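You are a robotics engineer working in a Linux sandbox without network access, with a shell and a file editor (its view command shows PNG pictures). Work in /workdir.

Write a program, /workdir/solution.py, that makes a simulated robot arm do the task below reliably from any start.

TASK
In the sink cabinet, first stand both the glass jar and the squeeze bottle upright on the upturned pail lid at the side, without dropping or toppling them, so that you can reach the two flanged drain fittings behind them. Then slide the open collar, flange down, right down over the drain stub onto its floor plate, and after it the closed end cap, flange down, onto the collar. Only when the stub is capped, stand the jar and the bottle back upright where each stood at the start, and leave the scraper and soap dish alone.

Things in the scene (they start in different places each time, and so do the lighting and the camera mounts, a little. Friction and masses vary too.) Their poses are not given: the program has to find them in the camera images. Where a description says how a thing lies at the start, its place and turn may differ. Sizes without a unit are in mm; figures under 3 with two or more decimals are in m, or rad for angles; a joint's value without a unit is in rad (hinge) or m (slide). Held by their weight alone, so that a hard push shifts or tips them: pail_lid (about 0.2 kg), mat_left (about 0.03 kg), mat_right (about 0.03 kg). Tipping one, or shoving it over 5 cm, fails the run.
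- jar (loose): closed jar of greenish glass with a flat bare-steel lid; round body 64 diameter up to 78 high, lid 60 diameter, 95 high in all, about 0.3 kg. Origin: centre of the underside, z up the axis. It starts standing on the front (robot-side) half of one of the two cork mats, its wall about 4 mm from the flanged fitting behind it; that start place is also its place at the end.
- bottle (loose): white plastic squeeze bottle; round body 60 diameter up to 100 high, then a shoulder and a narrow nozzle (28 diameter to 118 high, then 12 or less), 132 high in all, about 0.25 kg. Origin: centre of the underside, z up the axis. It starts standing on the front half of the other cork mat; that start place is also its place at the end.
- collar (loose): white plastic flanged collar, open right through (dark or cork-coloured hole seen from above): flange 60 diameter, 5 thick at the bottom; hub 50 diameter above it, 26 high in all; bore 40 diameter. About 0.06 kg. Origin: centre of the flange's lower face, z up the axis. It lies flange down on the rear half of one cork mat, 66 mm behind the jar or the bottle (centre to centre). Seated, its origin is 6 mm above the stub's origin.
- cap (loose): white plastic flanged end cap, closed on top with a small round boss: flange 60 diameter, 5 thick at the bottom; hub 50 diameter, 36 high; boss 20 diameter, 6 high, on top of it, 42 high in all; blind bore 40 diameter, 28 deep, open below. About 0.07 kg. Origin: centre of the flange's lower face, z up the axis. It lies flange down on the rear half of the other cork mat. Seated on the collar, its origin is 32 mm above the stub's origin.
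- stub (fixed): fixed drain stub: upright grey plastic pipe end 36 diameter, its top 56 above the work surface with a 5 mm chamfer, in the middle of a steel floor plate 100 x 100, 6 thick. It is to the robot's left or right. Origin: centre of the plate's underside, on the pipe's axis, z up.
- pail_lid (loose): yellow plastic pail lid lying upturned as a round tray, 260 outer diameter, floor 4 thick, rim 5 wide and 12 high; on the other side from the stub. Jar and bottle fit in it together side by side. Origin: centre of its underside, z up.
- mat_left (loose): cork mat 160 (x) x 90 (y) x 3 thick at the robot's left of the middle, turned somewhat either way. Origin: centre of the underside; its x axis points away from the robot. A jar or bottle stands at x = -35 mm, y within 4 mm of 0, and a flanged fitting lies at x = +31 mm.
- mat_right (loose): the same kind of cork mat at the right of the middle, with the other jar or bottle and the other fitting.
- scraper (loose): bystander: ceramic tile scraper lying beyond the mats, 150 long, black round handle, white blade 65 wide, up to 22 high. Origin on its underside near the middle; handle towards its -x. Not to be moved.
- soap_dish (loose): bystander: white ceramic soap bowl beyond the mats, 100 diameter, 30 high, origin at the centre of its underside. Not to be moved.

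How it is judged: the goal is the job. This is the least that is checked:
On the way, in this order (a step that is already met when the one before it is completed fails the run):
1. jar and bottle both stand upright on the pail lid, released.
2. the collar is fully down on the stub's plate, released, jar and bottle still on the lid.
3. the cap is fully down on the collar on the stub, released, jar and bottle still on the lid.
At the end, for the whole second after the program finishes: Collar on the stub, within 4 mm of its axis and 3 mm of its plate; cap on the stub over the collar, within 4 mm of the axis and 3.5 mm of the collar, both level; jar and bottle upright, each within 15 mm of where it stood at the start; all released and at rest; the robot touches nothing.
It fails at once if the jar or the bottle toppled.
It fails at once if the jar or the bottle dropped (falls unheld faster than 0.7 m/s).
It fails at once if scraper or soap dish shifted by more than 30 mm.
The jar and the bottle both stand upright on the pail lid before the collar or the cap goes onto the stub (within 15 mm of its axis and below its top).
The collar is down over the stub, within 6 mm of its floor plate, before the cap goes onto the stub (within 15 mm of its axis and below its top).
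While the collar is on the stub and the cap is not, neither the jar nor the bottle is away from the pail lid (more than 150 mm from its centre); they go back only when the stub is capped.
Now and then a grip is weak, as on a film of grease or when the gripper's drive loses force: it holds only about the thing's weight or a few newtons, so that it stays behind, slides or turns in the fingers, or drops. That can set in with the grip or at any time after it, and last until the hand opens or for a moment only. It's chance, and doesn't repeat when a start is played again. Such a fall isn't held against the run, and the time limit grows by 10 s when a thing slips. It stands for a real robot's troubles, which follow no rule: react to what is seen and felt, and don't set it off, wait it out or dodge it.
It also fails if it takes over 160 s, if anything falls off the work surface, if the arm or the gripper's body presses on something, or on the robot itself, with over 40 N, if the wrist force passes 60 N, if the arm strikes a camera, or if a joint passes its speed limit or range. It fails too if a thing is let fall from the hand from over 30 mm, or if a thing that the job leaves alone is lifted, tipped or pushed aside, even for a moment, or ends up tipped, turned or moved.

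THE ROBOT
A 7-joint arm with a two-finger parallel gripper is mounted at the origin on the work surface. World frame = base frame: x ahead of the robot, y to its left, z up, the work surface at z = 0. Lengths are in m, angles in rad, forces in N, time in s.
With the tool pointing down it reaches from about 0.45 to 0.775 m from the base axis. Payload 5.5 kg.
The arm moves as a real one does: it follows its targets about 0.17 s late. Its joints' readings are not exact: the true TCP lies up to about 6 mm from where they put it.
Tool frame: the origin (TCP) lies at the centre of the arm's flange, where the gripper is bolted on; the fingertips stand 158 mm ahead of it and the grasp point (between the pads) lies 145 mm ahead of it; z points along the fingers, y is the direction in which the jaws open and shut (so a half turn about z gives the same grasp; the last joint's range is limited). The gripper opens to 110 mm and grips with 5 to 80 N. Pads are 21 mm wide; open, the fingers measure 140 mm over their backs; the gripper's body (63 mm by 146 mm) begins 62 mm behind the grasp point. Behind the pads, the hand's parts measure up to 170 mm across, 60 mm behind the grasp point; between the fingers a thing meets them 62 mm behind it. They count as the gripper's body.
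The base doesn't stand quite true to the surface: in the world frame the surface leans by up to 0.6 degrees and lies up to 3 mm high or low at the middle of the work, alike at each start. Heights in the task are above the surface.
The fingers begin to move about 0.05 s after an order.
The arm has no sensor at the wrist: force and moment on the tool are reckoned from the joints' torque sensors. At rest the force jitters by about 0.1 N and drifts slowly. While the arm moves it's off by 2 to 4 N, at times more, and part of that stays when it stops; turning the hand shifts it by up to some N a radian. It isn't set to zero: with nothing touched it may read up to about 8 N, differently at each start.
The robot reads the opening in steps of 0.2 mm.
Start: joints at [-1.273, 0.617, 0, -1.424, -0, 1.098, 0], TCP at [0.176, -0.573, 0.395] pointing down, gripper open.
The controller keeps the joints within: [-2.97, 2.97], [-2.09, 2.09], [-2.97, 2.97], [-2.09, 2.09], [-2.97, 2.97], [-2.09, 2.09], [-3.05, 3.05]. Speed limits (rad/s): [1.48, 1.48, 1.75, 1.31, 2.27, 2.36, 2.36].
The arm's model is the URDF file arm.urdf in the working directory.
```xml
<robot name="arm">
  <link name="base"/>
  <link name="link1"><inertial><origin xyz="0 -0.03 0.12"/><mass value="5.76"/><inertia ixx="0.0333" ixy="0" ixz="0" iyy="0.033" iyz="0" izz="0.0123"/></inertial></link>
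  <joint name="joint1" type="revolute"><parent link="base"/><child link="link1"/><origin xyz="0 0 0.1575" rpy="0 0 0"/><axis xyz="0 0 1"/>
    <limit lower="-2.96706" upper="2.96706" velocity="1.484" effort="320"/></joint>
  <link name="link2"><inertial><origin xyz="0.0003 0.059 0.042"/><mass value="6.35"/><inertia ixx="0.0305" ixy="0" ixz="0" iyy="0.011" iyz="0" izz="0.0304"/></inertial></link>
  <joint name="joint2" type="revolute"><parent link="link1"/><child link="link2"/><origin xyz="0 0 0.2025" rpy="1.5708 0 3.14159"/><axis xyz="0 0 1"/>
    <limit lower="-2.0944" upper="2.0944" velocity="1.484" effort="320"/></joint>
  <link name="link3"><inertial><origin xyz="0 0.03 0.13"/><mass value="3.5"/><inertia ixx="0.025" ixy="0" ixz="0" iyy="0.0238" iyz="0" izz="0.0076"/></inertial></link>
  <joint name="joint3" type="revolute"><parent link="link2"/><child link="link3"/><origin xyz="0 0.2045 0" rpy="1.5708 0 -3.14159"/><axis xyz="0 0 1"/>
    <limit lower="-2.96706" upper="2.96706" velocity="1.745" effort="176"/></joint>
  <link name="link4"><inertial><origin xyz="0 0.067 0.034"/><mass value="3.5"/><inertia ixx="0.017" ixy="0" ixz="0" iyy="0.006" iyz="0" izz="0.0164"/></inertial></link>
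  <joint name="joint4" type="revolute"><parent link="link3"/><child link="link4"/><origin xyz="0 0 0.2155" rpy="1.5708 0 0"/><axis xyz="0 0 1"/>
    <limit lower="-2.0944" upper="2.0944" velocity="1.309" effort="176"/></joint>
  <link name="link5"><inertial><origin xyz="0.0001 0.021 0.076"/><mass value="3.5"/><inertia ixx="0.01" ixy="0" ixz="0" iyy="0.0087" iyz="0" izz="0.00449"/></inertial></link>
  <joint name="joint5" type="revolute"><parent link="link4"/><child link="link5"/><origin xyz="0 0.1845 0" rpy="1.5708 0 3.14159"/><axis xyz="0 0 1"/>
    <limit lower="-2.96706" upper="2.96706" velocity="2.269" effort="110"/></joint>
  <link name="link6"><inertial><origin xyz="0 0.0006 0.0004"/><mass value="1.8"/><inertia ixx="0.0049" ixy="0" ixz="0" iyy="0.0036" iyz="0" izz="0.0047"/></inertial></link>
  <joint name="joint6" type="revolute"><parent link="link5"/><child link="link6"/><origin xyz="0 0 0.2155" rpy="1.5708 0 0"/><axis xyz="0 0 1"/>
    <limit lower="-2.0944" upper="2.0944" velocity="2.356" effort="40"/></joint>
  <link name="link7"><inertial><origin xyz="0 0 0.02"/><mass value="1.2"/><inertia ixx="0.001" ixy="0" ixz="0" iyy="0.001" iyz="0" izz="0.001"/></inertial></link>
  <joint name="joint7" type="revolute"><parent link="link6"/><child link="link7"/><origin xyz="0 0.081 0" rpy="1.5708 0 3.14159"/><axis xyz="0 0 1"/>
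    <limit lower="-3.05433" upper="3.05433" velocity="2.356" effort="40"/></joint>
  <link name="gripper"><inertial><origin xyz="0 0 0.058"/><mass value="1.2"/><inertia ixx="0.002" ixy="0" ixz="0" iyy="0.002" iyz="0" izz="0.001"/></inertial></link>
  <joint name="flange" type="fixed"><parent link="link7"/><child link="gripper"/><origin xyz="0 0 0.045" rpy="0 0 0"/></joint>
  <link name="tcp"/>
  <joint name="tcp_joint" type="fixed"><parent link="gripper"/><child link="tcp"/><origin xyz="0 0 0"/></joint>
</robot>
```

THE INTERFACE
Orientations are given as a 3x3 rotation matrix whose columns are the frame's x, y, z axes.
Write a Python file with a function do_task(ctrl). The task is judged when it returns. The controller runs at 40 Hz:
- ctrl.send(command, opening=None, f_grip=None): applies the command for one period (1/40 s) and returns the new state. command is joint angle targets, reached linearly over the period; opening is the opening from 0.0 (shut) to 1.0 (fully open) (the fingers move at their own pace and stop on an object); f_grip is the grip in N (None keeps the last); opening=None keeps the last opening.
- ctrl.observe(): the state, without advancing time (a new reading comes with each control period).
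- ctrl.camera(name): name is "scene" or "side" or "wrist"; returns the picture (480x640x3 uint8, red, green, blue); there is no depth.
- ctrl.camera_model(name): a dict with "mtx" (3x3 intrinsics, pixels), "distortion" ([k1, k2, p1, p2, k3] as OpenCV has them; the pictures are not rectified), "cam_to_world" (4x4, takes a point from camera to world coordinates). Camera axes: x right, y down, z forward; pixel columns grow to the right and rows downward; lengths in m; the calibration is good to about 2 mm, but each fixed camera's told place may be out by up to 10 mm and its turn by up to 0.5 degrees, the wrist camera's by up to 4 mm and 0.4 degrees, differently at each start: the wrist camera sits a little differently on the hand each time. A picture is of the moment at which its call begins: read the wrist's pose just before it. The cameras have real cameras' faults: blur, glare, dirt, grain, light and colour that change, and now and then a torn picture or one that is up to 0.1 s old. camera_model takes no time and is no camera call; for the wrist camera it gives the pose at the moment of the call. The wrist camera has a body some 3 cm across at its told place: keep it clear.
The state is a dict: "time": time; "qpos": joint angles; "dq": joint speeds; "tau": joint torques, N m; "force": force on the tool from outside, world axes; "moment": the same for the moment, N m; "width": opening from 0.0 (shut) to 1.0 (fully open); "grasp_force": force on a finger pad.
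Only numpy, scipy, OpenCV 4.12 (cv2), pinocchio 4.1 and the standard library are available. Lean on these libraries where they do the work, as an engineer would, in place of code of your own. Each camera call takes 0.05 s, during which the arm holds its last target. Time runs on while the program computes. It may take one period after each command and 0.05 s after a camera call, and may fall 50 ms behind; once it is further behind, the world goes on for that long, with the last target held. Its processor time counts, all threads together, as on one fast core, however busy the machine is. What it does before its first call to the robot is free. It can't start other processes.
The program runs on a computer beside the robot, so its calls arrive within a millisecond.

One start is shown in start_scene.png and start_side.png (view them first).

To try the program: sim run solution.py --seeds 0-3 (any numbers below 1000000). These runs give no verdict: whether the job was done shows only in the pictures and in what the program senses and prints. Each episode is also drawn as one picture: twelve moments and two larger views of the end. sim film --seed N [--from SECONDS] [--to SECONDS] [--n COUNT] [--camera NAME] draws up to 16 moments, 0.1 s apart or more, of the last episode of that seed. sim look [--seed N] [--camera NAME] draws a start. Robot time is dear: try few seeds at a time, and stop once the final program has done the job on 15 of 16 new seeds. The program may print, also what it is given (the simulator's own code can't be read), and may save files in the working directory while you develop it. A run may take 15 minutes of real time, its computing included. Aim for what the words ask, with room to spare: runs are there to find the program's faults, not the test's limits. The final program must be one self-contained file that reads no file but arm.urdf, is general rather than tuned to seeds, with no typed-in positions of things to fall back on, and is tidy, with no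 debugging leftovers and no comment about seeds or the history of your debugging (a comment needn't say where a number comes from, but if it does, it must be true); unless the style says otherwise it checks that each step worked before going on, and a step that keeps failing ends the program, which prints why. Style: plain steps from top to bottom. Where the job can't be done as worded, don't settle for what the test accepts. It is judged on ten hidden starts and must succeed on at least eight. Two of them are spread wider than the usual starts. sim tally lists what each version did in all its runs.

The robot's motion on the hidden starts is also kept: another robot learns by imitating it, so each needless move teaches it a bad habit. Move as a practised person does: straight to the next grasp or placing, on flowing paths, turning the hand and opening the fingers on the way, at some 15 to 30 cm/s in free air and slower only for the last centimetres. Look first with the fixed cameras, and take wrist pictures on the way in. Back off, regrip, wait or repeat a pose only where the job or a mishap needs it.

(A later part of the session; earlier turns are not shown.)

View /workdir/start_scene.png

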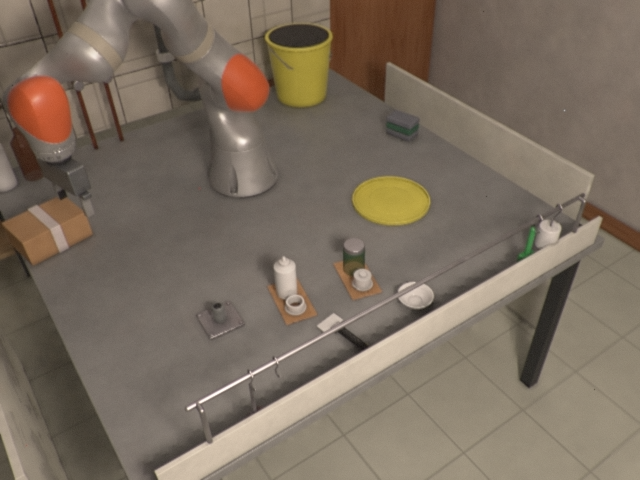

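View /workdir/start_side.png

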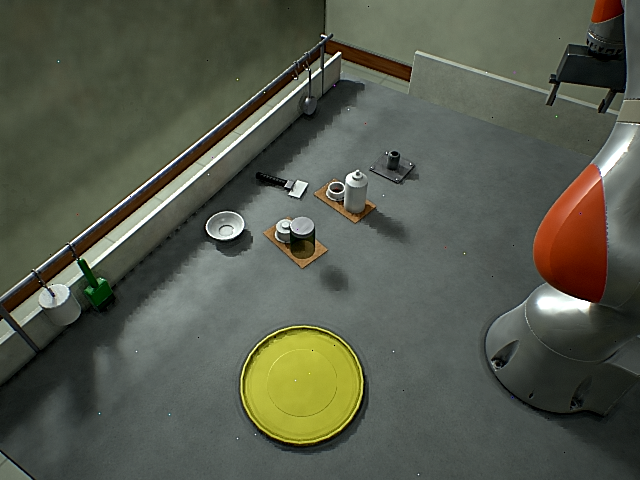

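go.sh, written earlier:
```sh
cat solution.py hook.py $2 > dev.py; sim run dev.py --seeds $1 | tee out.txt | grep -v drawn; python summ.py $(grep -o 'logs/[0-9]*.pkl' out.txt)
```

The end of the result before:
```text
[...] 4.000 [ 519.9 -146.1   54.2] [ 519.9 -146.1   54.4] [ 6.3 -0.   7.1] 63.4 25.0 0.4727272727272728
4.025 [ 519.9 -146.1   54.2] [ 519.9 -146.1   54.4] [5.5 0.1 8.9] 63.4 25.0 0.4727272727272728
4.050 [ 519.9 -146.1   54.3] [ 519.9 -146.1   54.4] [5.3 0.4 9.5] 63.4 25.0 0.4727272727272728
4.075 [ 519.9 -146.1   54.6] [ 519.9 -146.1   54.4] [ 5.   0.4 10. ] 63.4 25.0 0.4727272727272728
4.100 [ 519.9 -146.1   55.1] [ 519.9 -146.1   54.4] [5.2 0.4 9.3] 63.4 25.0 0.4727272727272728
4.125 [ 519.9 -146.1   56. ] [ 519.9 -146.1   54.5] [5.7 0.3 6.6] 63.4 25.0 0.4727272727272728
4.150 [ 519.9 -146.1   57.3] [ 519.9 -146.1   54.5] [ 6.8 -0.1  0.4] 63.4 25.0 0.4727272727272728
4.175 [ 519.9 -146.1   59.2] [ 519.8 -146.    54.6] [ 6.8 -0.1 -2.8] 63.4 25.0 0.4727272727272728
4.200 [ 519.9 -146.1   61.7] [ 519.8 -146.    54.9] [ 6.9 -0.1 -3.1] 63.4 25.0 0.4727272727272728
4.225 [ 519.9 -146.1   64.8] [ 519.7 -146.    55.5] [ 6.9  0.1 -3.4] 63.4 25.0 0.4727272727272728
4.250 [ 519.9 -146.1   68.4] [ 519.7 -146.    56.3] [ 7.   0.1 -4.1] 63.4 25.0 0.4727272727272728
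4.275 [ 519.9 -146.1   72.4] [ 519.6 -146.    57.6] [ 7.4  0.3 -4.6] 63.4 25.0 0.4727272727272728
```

```bash
cd /workdir; python an.py logs/447593.pkl | cut -c1-150 | awk '$1>54'; sim film --seed 8 --from 55.8 --to 57.4 --n 16 --camera wrist
```

View /workdir/pics/part_2_8.png

```text
{'lid': array([ 440., -456.,    0.]), 'jar': array([ 557.4, -162.3,    3. ]), 'bottle': array([526.,  48.,   3.]), 'collar': array([590.,  48.,   3.])
54.33 #77 jar [ 357.1 -483.9   -0.8] d [1.7 0.7 4.5] m 0.93 s -0.07 rel [  0.5   1.8 -57.1] v 0.017
54.85 #78 jar [ 355.6 -484.5    8.1] d [-0.4 -0.5  1.9] m 0.92 s -0.07 rel [  0.4   0.3 -56.1] v 0.107
54.85 hang [ 0.9  0.2 58. ] 0.0
54.98 #79 jar [ 355.7 -484.7   25.8] d [ 0.8 -1.1  1.9] m 0.92 s -0.07 rel [  0.3   0.3 -56.1] v 0.159
54.98 hang [ 1.   0.2 58. ] 0.0
55.75 #80 jar [ 399.  -397.2   72.6] d [ 0.9 -0.7  1.7] m 0.91 s -0.07 rel [  0.1   0.3 -56.4] v 0.256
55.75 hang [ 1.   0.3 58. ] 0.0
56.25 mishap the jar slipped from the pads
56.77 #81 jar [ 463.1 -266.2   69.9] d [ 2.7  2.8 -1.2] m 0.18 s -0.07 rel [  0.7 -37.7 -59.2] v 0.004
57.52 #82 jar [ 448.8 -128.1   -2.8] d [6.4 1.  1.1] m 0.12 s -0.07 rel [ -72.3   80.2 -147.3] v 0.005
58.52 #83 jar [ 568.9 -415.2   -4.3] d [ 0.6 -4.1 -0.4] m 0.39 s -0.07 rel [ 160.8 -126.  -203.6] v 0.007
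59.70 #84 jar [ 567.8 -412.2   -4.3] d [-0.6 -3.1 -0.4] m 0.25 s -0.07 rel [ 158.5 -123.8 -283.6] v 0.007
picture: /workdir/pics/part_2_8.png
```

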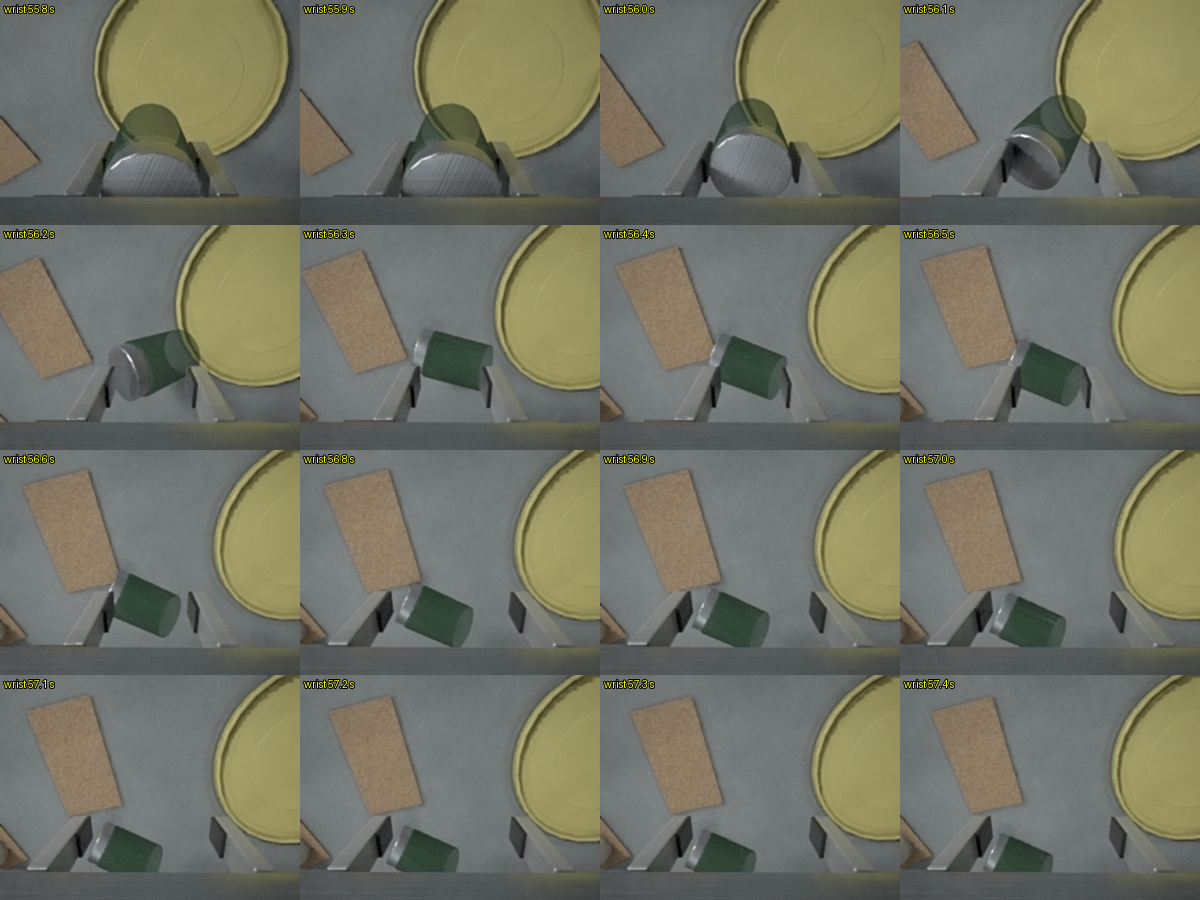

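```bash
cd /workdir; bash go.sh 100-105
```

```bash
cd /workdir; sed -n '/^class Robot/,$p' solution.py
```

```text
seed 100: ran (49.32 s, 0.17 s of it while the program computed)
  peaks (forces smoothed over 0.04 s; joint_speed as a share of its limit): {'wrist_N': 17.2, 'joint_speed': 0.48}
  printed:
    done: the stub is capped, and jar and bottle are back in their places
    logs/417579.pkl
seed 101: ran (45.6 s, 0.2 s of it while the program computed)
  peaks (forces smoothed over 0.04 s; joint_speed as a share of its limit): {'wrist_N': 15.37, 'joint_speed': 0.51}
  printed:
    done: the stub is capped, and jar and bottle are back in their places
    logs/427347.pkl
seed 102: ran (45.13 s, 0.17 s of it while the program computed)
  peaks (forces smoothed over 0.04 s; joint_speed as a share of its limit): {'wrist_N': 16.29, 'joint_speed': 0.58}
  printed:
    done: the stub is capped, and jar and bottle are back in their places
    logs/377777.pkl
seed 103: ran (48.84 s, 0.19 s of it while the program computed)
  peaks (forces smoothed over 0.04 s; joint_speed as a share of its limit): {'wrist_N': 15.78, 'joint_speed': 0.4}
  printed:
    done: the stub is capped, and jar and bottle are back in their places
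    logs/67587.pkl
seed 104: ran (46.69 s, 0.17 s of it while the program computed)
  peaks (forces smoothed over 0.04 s; joint_speed as a share of its limit): {'wrist_N': 16.83, 'joint_speed': 0.37}
  printed:
    done: the stub is capped, and jar and bottle are back in their places
    logs/367399.pkl
seed 105: ran (48.76 s, 0.21 s of it while the program computed)
  peaks (forces smoothed over 0.04 s; joint_speed as a share of its limit): {'wrist_N': 18.27, 'joint_speed': 0.4}
  printed:
    done: the stub is capped, and jar and bottle are back in their places
    logs/107639.pkl
6 run
== logs/417579.pkl 47.9 s
 match min/med {'jar': '0.63/0.85', 'bottle': '0.69/0.84', 'collar': '0.68/0.81', 'stub': '0.77/0.86', 'cap': '0.71/0.75'} [('cap', 0.77, 0.49)] survey 0.54
 touch 0.1,-0.1/18N 0.1,-0.1/16N 0.0,-1.8/18N 0.0,1.3/12N 0.1,3.0/19N 0.1,-0.1/16N
 overruns []
== logs/427347.pkl 44.2 s
 match min/med {'bottle': '0.69/0.83', 'jar': '0.79/0.86', 'collar': '0.66/0.77', 'stub': '0.76/0.85', 'cap': '0.74/0.79'} [('collar', 0.91, 0.69)] survey 0.47
 touch 0.1,-1.3/18N 0.0,-2.7/20N 0.0,-0.5/17N 0.0,-0.5/15N 0.1,1.4/19N 0.1,-0.5/18N
 weak 100 16.52-19.40 min 7.7
 overruns []
== logs/377777.pkl 43.7 s
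 match min/med {'bottle': '0.64/0.77', 'jar': '0.73/0.88', 'collar': '0.68/0.75', 'stub': '0.64/0.72', 'cap': '0.72/0.76'} [('cap', 0.82, 0.56)] survey 0.49
 touch 0.1,-0.4/22N 0.1,0.4/11N 0.0,-1.4/7N 0.0,0.4/15N 0.1,1.9/22N 0.1,2.5/11N
 overruns []
== logs/67587.pkl 47.4 s
 match min/med {'bottle': '0.63/0.80', 'jar': '0.70/0.88', 'collar': '0.61/0.68', 'stub': '0.62/0.78', 'cap': '0.72/0.75'} [('cap', 0.84, 0.6)] survey 0.40
 touch 0.0,-0.5/11N 0.1,-1.0/8N 0.0,-1.4/11N 0.0,1.3/13N 0.1,1.9/21N 0.1,-0.5/21N
 overruns []
== logs/367399.pkl 45.3 s
 match min/med {'jar': '0.74/0.83', 'bottle': '0.73/0.83', 'collar': '0.71/0.82', 'stub': '0.68/0.80', 'cap': '0.70/0.79'} [('cap', 0.86, 0.51)] survey 0.51
 touch 0.1,1.9/21N 0.2,4.3/24N 0.0,-1.9/7N 0.0,1.3/12N 0.1,-0.5/21N 0.1,1.4/16N
 overruns []
== logs/107639.pkl 47.4 s
 match min/med {'bottle': '0.72/0.84', 'jar': '0.72/0.89', 'collar': '0.67/0.76', 'stub': '0.75/0.79', 'cap': '0.73/0.76'} [('collar', 0.9, 0.6)] survey 0.54
 touch 0.0,-1.9/20N 0.1,-1.9/15N 0.0,-1.4/19N 0.0,2.2/14N 0.1,0.8/12N 0.1,-0.0/24N
 overruns []
```

```text
class Robot:
    """Knows where the things are, and picks them up and puts them down."""

    def __init__(self, ctrl):
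        self.ctrl, self.arm = ctrl, Arm(ctrl)
        self.places, self.plate_yaw = {}, 0.0
        self.homes = {}        # where each thing stood when it was first grasped
        self.aligned = False   # whether the fixed camera's places have been corrected by the wrist camera
        self.held = None
        self.origin = None     # where the held thing was taken from
        self.hang = None       # the held thing's origin relative to the grasp point, along the tool's axes
        self.anchor = None     # the same at the grasp, or after its last slide
        self.wrist = ctrl.camera_model("wrist")
        self.mount = np.linalg.inv(self.arm.tool()) @ self.wrist["cam_to_world"]

    # Looking.

    def survey(self):
        model = self.ctrl.camera_model("scene")
        for _ in range(TRIES):
            picture = np.sort([self.ctrl.camera("scene") for _ in range(3)], axis=0)[1]
            survey = Survey(View(picture, model, model["cam_to_world"]))
            dbg("survey", survey.matches)
            if min(survey.matches.values()) > 0.25:
                self.places, self.plate_yaw = survey.places, survey.plate_yaw
                return
        raise Failure(f"the scene camera doesn't show the {min(survey.matches, key=survey.matches.get)}")

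    def calibrate_wrist_camera(self):
        """Shifts the camera's told place on the hand so that the finger pads appear where they are."""
        pads = pad_outline(self.arm.width())
        for _ in range(TRIES):
            view = View(self.ctrl.camera("wrist"), self.wrist, self.mount)
            match, rough = best(view.search(pads, z * MM * UP, 6 * MM, 0.5 * MM) for z in range(-4, 5, 2))
            if match > 0.6:
                self.mount[:3, 3] -= view.fit(pads, rough)[0]
                dbg("init", self.mount, dict(self.places), self.plate_yaw)
                return
        raise Failure("the wrist camera doesn't show the finger pads")

    def look(self):
        """A wrist picture with the hand masked out. The strokes under way keep their pace across the call."""
        self.arm.advance(1)
        self.arm.step()
        self.track_held()
        tool, half = self.arm.tool(), self.arm.width() / 2
        view = View(self.ctrl.camera("wrist"), self.wrist, tool @ self.mount)
        self.arm.advance(1)
        fingers = [((-0.0115, 0.0115), (side * half, side * (half + 0.015)), (0.09, 0.159)) for side in (-1, 1)]
        body = ((-0.033, 0.0), (-0.07, 0.07), (0.075, 0.085))
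        for block in fingers + [body]:
            corners = np.array(np.meshgrid(*block)).reshape(3, -1).T @ tool[:3, :3].T + tool[:3, 3]
            cv2.fillConvexPoly(view.clear, cv2.convexHull(np.int32(view.project(corners))), 0)
        return view

    def shape(self, view, name, place, yaw=None):
        """The part of a thing's outline that the held thing and the stub with its fittings don't hide."""
        points, tangents = outline(name, view.eye - place, self.plate_yaw if yaw is None else yaw)
        shown = np.ones(len(points), bool)
        for other, where in self.places.items():
            if other not in (name, "lid") and (other == self.held or level(where - self.places["stub"]) < 0.01):
                shown &= ~hidden(points + place - where, view.eye - where, other)
        return (points[shown], tangents[shown]) if shown.any() else (points, tangents)

    def locate(self, view, name, guesses, reach, axes=FLAT, least=GOOD_MATCH):
        """The thing's place near one of the guesses, or None if it isn't seen there."""
        _, place = best(view.search(self.shape(view, name, guess), guess, reach, 1.5 * MM, axes) for guess in guesses)
        yaw = self.plate_yaw
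        if name == "stub":
            _, place, yaw = best((*view.search(self.shape(view, name, place, each), place, 3 * MM, MM), each)
                                 for each in yaw + np.radians(np.arange(-9, 10, 3)))
        for _ in range(2):
            place, turned = view.fit(self.shape(view, name, place, yaw), place)
            yaw += turned
        match, _ = view.search(self.shape(view, name, place, yaw), place, 0, MM)
        dbg("loc", name, guesses[0], place, match, yaw, self.arm.point())
        if match < least:
            return None
        if name == "stub":
            self.plate_yaw = yaw
        return place

    def home_in(self, name):
        """Steers by wrist pictures of a thing until two agree, since a single one may be old or torn."""
        sightings = []
        for _ in range(8):
            view = self.look()
            place = self.locate(view, name, [self.places[name]], 0.025 if self.aligned else 0.04)
            if place is not None:
                self.arm.shift((place - self.places[name]) * [1, 1, 0], 0.1, 0.3)
                self.places[name] = place
                if any(level(place - other) < 1.5 * MM and abs(place[2] - other[2]) < 3 * MM for other in sightings):
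                    return view
                sightings.append(place)
            self.wait(PERIOD)
        raise Mishap(f"the {name} is not where it was expected")

    def check_fittings(self, view):
        """Swaps the names of collar and cap if the nearer one clearly looks like the other from close by."""
        seen, other = sorted(FITTINGS, key=lambda name: level(self.places[name] - view.eye))
        place = self.places[seen]
        right, wrong = (view.search(self.shape(view, name, place), place, 0.012, 1.5 * MM)[0] for name in (seen, other))
        dbg("kind", seen, right, wrong)
        if wrong > max(right + 0.1, GOOD_MATCH):
            self.places[seen], self.places[other] = self.places[other], place

    def find_again(self, name):
        """Looks for a thing around its last known place, first from here and then from higher up."""
        arm = self.arm
        ticks = np.arange(-3, 4) * 0.04
        guesses = np.dstack(np.meshgrid(ticks, ticks, [0.0])).reshape(-1, 3) + self.places[name]
        guesses[:, 2] = self.homes.get(name, self.places[name])[2]
        taken = np.array([place for other, place in self.places.items() if other not in (name, "lid")])
        guesses = [guess for guess in guesses if level(taken - guess).min() > 0.04]
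        if name in FITTINGS:
            guesses += [self.seat_of(name) + height * UP for height in np.arange(0, 0.055, 0.008)]
        for height in (HEIGHT[name] + 0.05, 0.2, 0.28):
            arm.shift(max(height - arm.goal()[2], 0) * UP)
            arm.finish()
            view = self.look()
            matches = [view.search(self.shape(view, name, guess), guess, 0.022, 2 * MM) for guess in guesses
                       if sample(view.clear, view.project(guess[None, None]))[0, 0]]
            match, rough = best(matches + [(0.0, None)])
            if match > 0.25:
                place = self.locate(view, name, [rough], 0.006)
                if place is not None and view.search(self.shape(view, name, place), place, 0, MM)[0] > 0.5:
                    self.places[name] = place
                    return
        raise Failure(f"the {name} is nowhere to be seen standing upright")

    # Minding the held thing.

    def track_held(self):
        if self.held:
            self.places[self.held] = self.arm.point() + self.arm.tool()[:3, :3] @ self.hang

    def see_held(self, view):
        """Measures how the held thing hangs in the fingers. Returns how far it has slid down, if at all."""
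        name, axes = self.held, self.arm.tool()[:3, :3]
        for depths in ((0,), (0.018, 0.036)):
            place = self.locate(view, name, [self.places[name] - depth * UP for depth in depths], 0.012, axes.T[[0, 2]])
            if place is not None:
                break
        else:
            return 0.0
        # A picture is vague along the line of sight, so a slide must also show across that line.
        seen, sight = (place - self.arm.point()) @ axes, (place + 0.7 * HEIGHT[name] * UP - view.eye) @ axes
        forwards, _, downwards = seen - self.anchor
        slid = downwards - forwards * sight[2] / sight[0]
        if slid * downwards < 0 or min(abs(slid), abs(downwards)) < 3.5 * MM:
            slid = 0.0
        self.anchor = self.anchor + [0, 0, slid]
        self.hang = seen - sight * (seen[2] - self.anchor[2]) / sight[2]
        self.track_held()
        dbg("hang", self.hang, slid)
        return slid

    def gripping(self, name):
        return abs(self.arm.width() - GRIP_WIDTH[name]) < 0.007

    def step(self):
        """One period, feeling whether the fingers still hold the thing."""
        self.arm.step()
        self.track_held()
        if self.held and not self.gripping(self.held):
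            raise Mishap(f"the {self.held} slipped from the pads")

    def wait(self, seconds):
        for _ in range(round(seconds / PERIOD)):
            self.step()

    def carry_until(self, time):
        """Goes on with the planned strokes. If the thing slides down, grips harder and lifts it as much."""
        while self.arm.clock < time - 0.1:
            left = time - self.arm.clock
            self.wait(left / np.ceil(left / 0.7) - 0.075)
            slid = self.see_held(self.look())
            if slid > 0:
                print(f"the {self.held} slid {slid / MM:.0f} mm in the fingers")
                self.arm.grip = HARD_GRIP
                self.arm.shift(slid * UP, ramp=0.25)
        self.wait(time - self.arm.clock)

    # Travelling.

    def hand_goal(self, spot):
        """Where the grasp point must be for the held thing to be at the spot."""
        return spot - turn(bearing(spot)) @ TOOL_DOWN @ self.hang

    def safe_heights(self, path):
        """For each point of a path, the lowest height of the grasp point that clears all things."""
        parts = [(0.055 if self.held else 0.07, FINGERTIP), (0.095, -0.06)]  # radius, depth under the grasp point
        if self.held:
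            parts.append((RADIUS[self.held], self.hang[2]))
        heights = np.full(len(path), 0.04 + max(depth for _, depth in parts))  # above scraper and soap dish
        for name, place in self.places.items():
            for radius, depth in parts if name != self.held else []:
                close = level(path - place) < RADIUS[name] + radius + 0.012
                heights[close] = np.maximum(heights[close], place[2] + HEIGHT[name] + depth + 0.018)
        return heights

    def fly(self, goal, twist=0.0):
        """Plans a flowing rise, crossing and descent to the goal. Returns the clock time of arrival."""
        arm, start = self.arm, self.arm.goal()
        change = np.r_[goal[:2] - start[:2], 0, twist - start[3]]
        outwards = np.r_[turn(bearing(start[:3] + goal))[:, 0], 0]
        nearest = min(MIN_REACH + 0.02, level(start), level(goal)) - MM
        shares = progress(level(change) + 0.1 * abs(change[3]), 0.26, 0.55)[:, None]
        for bow in np.arange(0, 0.3, 0.01):  # straight, unless that leads too close to the base
            path = start + shares * change + 4 * shares * (1 - shares) * bow * outwards
            if level(path).min() >= nearest:
                break
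        heights = self.safe_heights(path[:, :3])
        top = max(heights.max(), goal[2])
        rise, drop, delay = top - start[2], top - goal[2], 0.0
        if rise > MM:
            delay = max(0.55 * (arm.shift(rise * UP, 0.2) - arm.clock), 0.45 if self.held else 0.0)
        arrival = arm.add(np.diff(path, axis=0, prepend=start[None]), delay)
        passed = delay + PERIOD * np.max(np.flatnonzero(heights > goal[2] + MM), initial=0) - 0.15
        if rise < -MM:
            level_off = passed if drop > MM else arrival - arm.clock - 0.4
            arrival = max(arrival, arm.shift(rise * UP, min(-rise / max(level_off, 0.05), 0.18)))
        if drop > MM:
            speed = min(drop / max(arrival - arm.clock - passed - 0.4, 0.05), 0.18)
            arrival = max(arrival, arm.shift(-drop * UP, speed, delay=passed))
        return arrival

    def free_twist(self, name):
        """The least turn of the hand at which its open fingers clear the neighbours of a thing."""
        place = self.places[name]
        tips = place[2] + GRIP_HEIGHT[name] - FINGERTIP

        def room(twist):
            fingers = place + np.outer([-1, 1], turn(bearing(place) + twist)[:, 1]) * (GRIP_WIDTH[name] / 2 + 0.025)
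            return min([0.022] + [level(fingers - where).min() - RADIUS[other] for other, where in self.places.items()
                                  if other not in (name, "lid") and where[2] + HEIGHT[other] > tips])
        return max(np.radians([0, 30, -30, 60, -60, 90, -90]), key=room)

    # Picking up and putting down.

    def pick(self, name):
        arm, expected = self.arm, self.places[name]
        opening = GRIP_WIDTH[name] + 0.038
        arrival = arm.clock + 0.2
        if level(arm.goal()[:3] - expected) > 0.01:
            arrival = self.fly(expected + (HEIGHT[name] + FINGERTIP + 0.025) * UP, self.free_twist(name))
        arm.run_until(arrival - 0.8)
        arm.opening = opening
        arm.run_until(arrival - 0.45)
        view = self.home_in(name)
        place = self.places[name]
        if not self.aligned:  # the fixed camera's error is much the same for all things
            self.places.update({other: where + place - expected for other, where in self.places.items() if other != name})
            self.check_fittings(view)
            self.aligned = True
        arm.shift(place + GRIP_HEIGHT[name] * UP - arm.goal()[:3], 0.16)
        arm.run(len(arm.plan) * PERIOD + 0.1)

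        # Not right shut: should the thing slip, the fingers mustn't snap at its top and throw it over.
        arm.opening, arm.grip = GRIP_WIDTH[name] - 0.012, CARRY_GRIP
        seen = self.locate(self.look(), name, [place], 0.006)
        for _ in range(20):
            arm.step()
            if arm.state["grasp_force"] > 0.5 * CARRY_GRIP:
                break
        if not self.gripping(name):
            raise Mishap(f"the fingers closed to {arm.width() / MM:.0f} mm on the {name}")
        self.held = name
        self.origin = place if seen is None else (place + seen) / 2
        self.hang = self.anchor = (self.origin - arm.point()) @ arm.tool()[:3, :3]
        self.homes.setdefault(name, self.origin)

    def carry(self, spot, lead):
        """Lifts the held thing, sees that it comes along and carries it until `lead` seconds short of the spot."""
        arrival, weak = self.fly(self.hand_goal(spot)), 0
        for period in range(18):
            self.step()
            weak += self.arm.state["grasp_force"] < 0.15 * CARRY_GRIP
            if weak > 4 or (period in (12, 14) and self.see_held(self.look()) > 0):
                raise Mishap(f"the grip on the {self.held} is too weak to lift it")
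        self.carry_until(arrival - lead)

    def lower(self, spot, speed):
        """Lowers the held thing until it touches. Returns its height above the spot and the force it met."""
        arm = self.arm
        change = self.hand_goal(spot) - arm.goal()[:3]
        arm.shift(change * [1, 1, 0], 0.1, 0.25)
        quick = max(-change[2] - 6 * MM, 0)
        slow = arm.shift(-quick * UP, speed) - 0.25
        end = arm.shift((change[2] + quick - 8 * MM) * UP, 0.018, 0.2, slow - arm.clock) + LAG
        forces, push = [arm.state["force"]], np.zeros(3)
        while arm.clock < end and push[2] < 5:
            if self.places[self.held][2] - spot[2] < 0.02 or self.held in FITTINGS:
                arm.grip = LANDING_GRIP  # the pads then give way before the force grows large
            self.step()
            push = arm.state["force"] - np.median(forces[-12:], axis=0)
            forces.append(arm.state["force"])
        arm.halt()
        arm.target[2] = arm.point()[2] + 0.5 * MM
        dbg("touch", self.places[self.held] - spot, push / 1000)
        if self.places[self.held][2] - spot[2] > 5 * MM:  # early: blocked, or the thing hangs lower than known
            arm.run(0.1)
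            self.see_held(self.look())
        return self.places[self.held][2] - spot[2], push

    def release(self, name):
        self.held = None
        self.arm.opening = GRIP_WIDTH[name] + 0.038
        self.arm.run(0.1)

    def stand(self, spot):
        self.carry(spot + 0.075 * UP, 0.45)
        if self.lower(spot, 0.14)[0] > 0.009:
            raise Mishap(f"the {self.held} met something on the way down")

    def seat(self):
        arm = self.arm
        self.carry(self.places["stub"] + (HEIGHT["stub"] + 0.024) * UP, 0.4)
        self.home_in("stub")
        arm.shift(-0.008 * UP, 0.06)
        self.wait(0.05)
        for _ in range(TRIES):
            view = self.look()
            self.see_held(view)
            stub = self.locate(view, "stub", [self.places["stub"]], 3 * MM)
            if stub is not None and np.linalg.norm(stub - self.places["stub"]) < 3.5 * MM:
                self.places["stub"] = stub
            gap, push = self.lower(self.seat_of(self.held), 0.06)
            if gap < 0.008:
                return
            # Caught on the chamfer, which pushes towards the stub's axis.
            self.places["stub"] = self.places["stub"] + 2 * MM * push * [1, 1, 0] / max(level(push), 2.0)
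            arm.shift(2 * MM * UP, ramp=0.1)
        raise Mishap(f"the {self.held} sticks on the stub")

    def seat_of(self, name):
        stub = self.places["stub"]
        return np.r_[stub[:2], stub[2] + PLATE_TOP if name == "collar" else self.places["collar"][2] + HEIGHT["collar"]]

    def is_at(self, name, spot, tolerance):
        offset = self.places[name] - spot
        return level(offset) < tolerance and abs(offset[2]) < 0.01

    def confirm(self, name):
        """Sees that the released thing stands where it was let go."""
        for _ in range(3):
            place = self.locate(self.look(), name, [self.places[name]], 0.009)
            if place is not None:
                self.places[name] = np.r_[place[:2], self.places[name][2]]
                return
        raise Mishap(f"the {name} is not where it was let go")

    def put_back(self):
        """Stands a thing that hangs badly in the fingers down where it was taken from."""
        self.see_held(self.look())
        place = self.places[self.held]
        if level(place - self.origin) > 0.015:
            self.wait(self.fly(self.hand_goal(self.origin + 0.04 * UP)) - self.arm.clock - 0.3)
            self.lower(self.origin, 0.06)
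        elif place[2] > self.origin[2] + 2 * MM:
            self.lower(np.r_[place[:2], self.origin[2]], 0.06)

    def recover(self, name):
        """Stops, gets the hand free and finds out where the thing is now."""
        arm = self.arm
        arm.halt()
        arm.run(0.25)
        if self.held and self.gripping(name):
            try:
                self.put_back()
            except Mishap as mishap:
                print(mishap)
                arm.halt()
        self.release(name)
        arm.run(0.1)
        place = self.locate(self.look(), name, [self.places[name]], 0.015)
        if place is None:
            self.find_again(name)
        else:
            self.places[name] = place

    def move(self, name, put_down, done):
        """Picks a thing up and puts it down, again after a mishap, until it is seen where it belongs."""
        for _ in range(TRIES):
            try:
                self.pick(name)
                put_down()
                self.release(name)
                self.confirm(name)
            except Mishap as mishap:
                print(mishap)
                dbg("mishap", str(mishap))
                self.recover(name)
            if done():
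                return
        raise Failure(f"the {name} is not in its place after {TRIES} tries")

    def move_to(self, name, spot, tolerance):
        self.move(name, lambda: self.stand(spot()), lambda: self.is_at(name, spot(), tolerance))

    def stand_on_lid(self, name, side):
        """Side +1 is the lid's half that is further from the mats, -1 the nearer one."""
        def spot():
            lid = self.places["lid"]
            return lid + side * np.sign(lid[1]) * 0.063 * turn(bearing(lid))[:, 1] + LID_FLOOR * UP
        self.move_to(name, spot, 0.015)

    def fit_on_stub(self, name):
        self.move(name, self.seat, lambda: self.is_at(name, self.seat_of(name), 0.006))

    def stand_back(self, name):
        self.move_to(name, lambda: self.homes[name], 0.008)

    def withdraw(self, name):
        self.arm.shift((HEIGHT[name] - GRIP_HEIGHT[name] + FINGERTIP + 0.025) * UP)
        self.arm.finish()


def do_task(ctrl):
    robot = Robot(ctrl)
    try:
        robot.survey()
        robot.calibrate_wrist_camera()

        # The one nearer the lid goes first and furthest, so that neither is carried over the other.
        near, far = sorted(("jar", "bottle"), key=lambda name: -robot.places[name][1] * robot.places["lid"][1])
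        robot.stand_on_lid(near, +1)
        robot.stand_on_lid(far, -1)

        robot.fit_on_stub("collar")
        robot.fit_on_stub("cap")

        robot.stand_back(far)
        robot.stand_back(near)
        robot.withdraw(near)
        print("done: the stub is capped, and jar and bottle are back in their places")
    except Failure as failure:
        print(f"stopped: {failure}")
```

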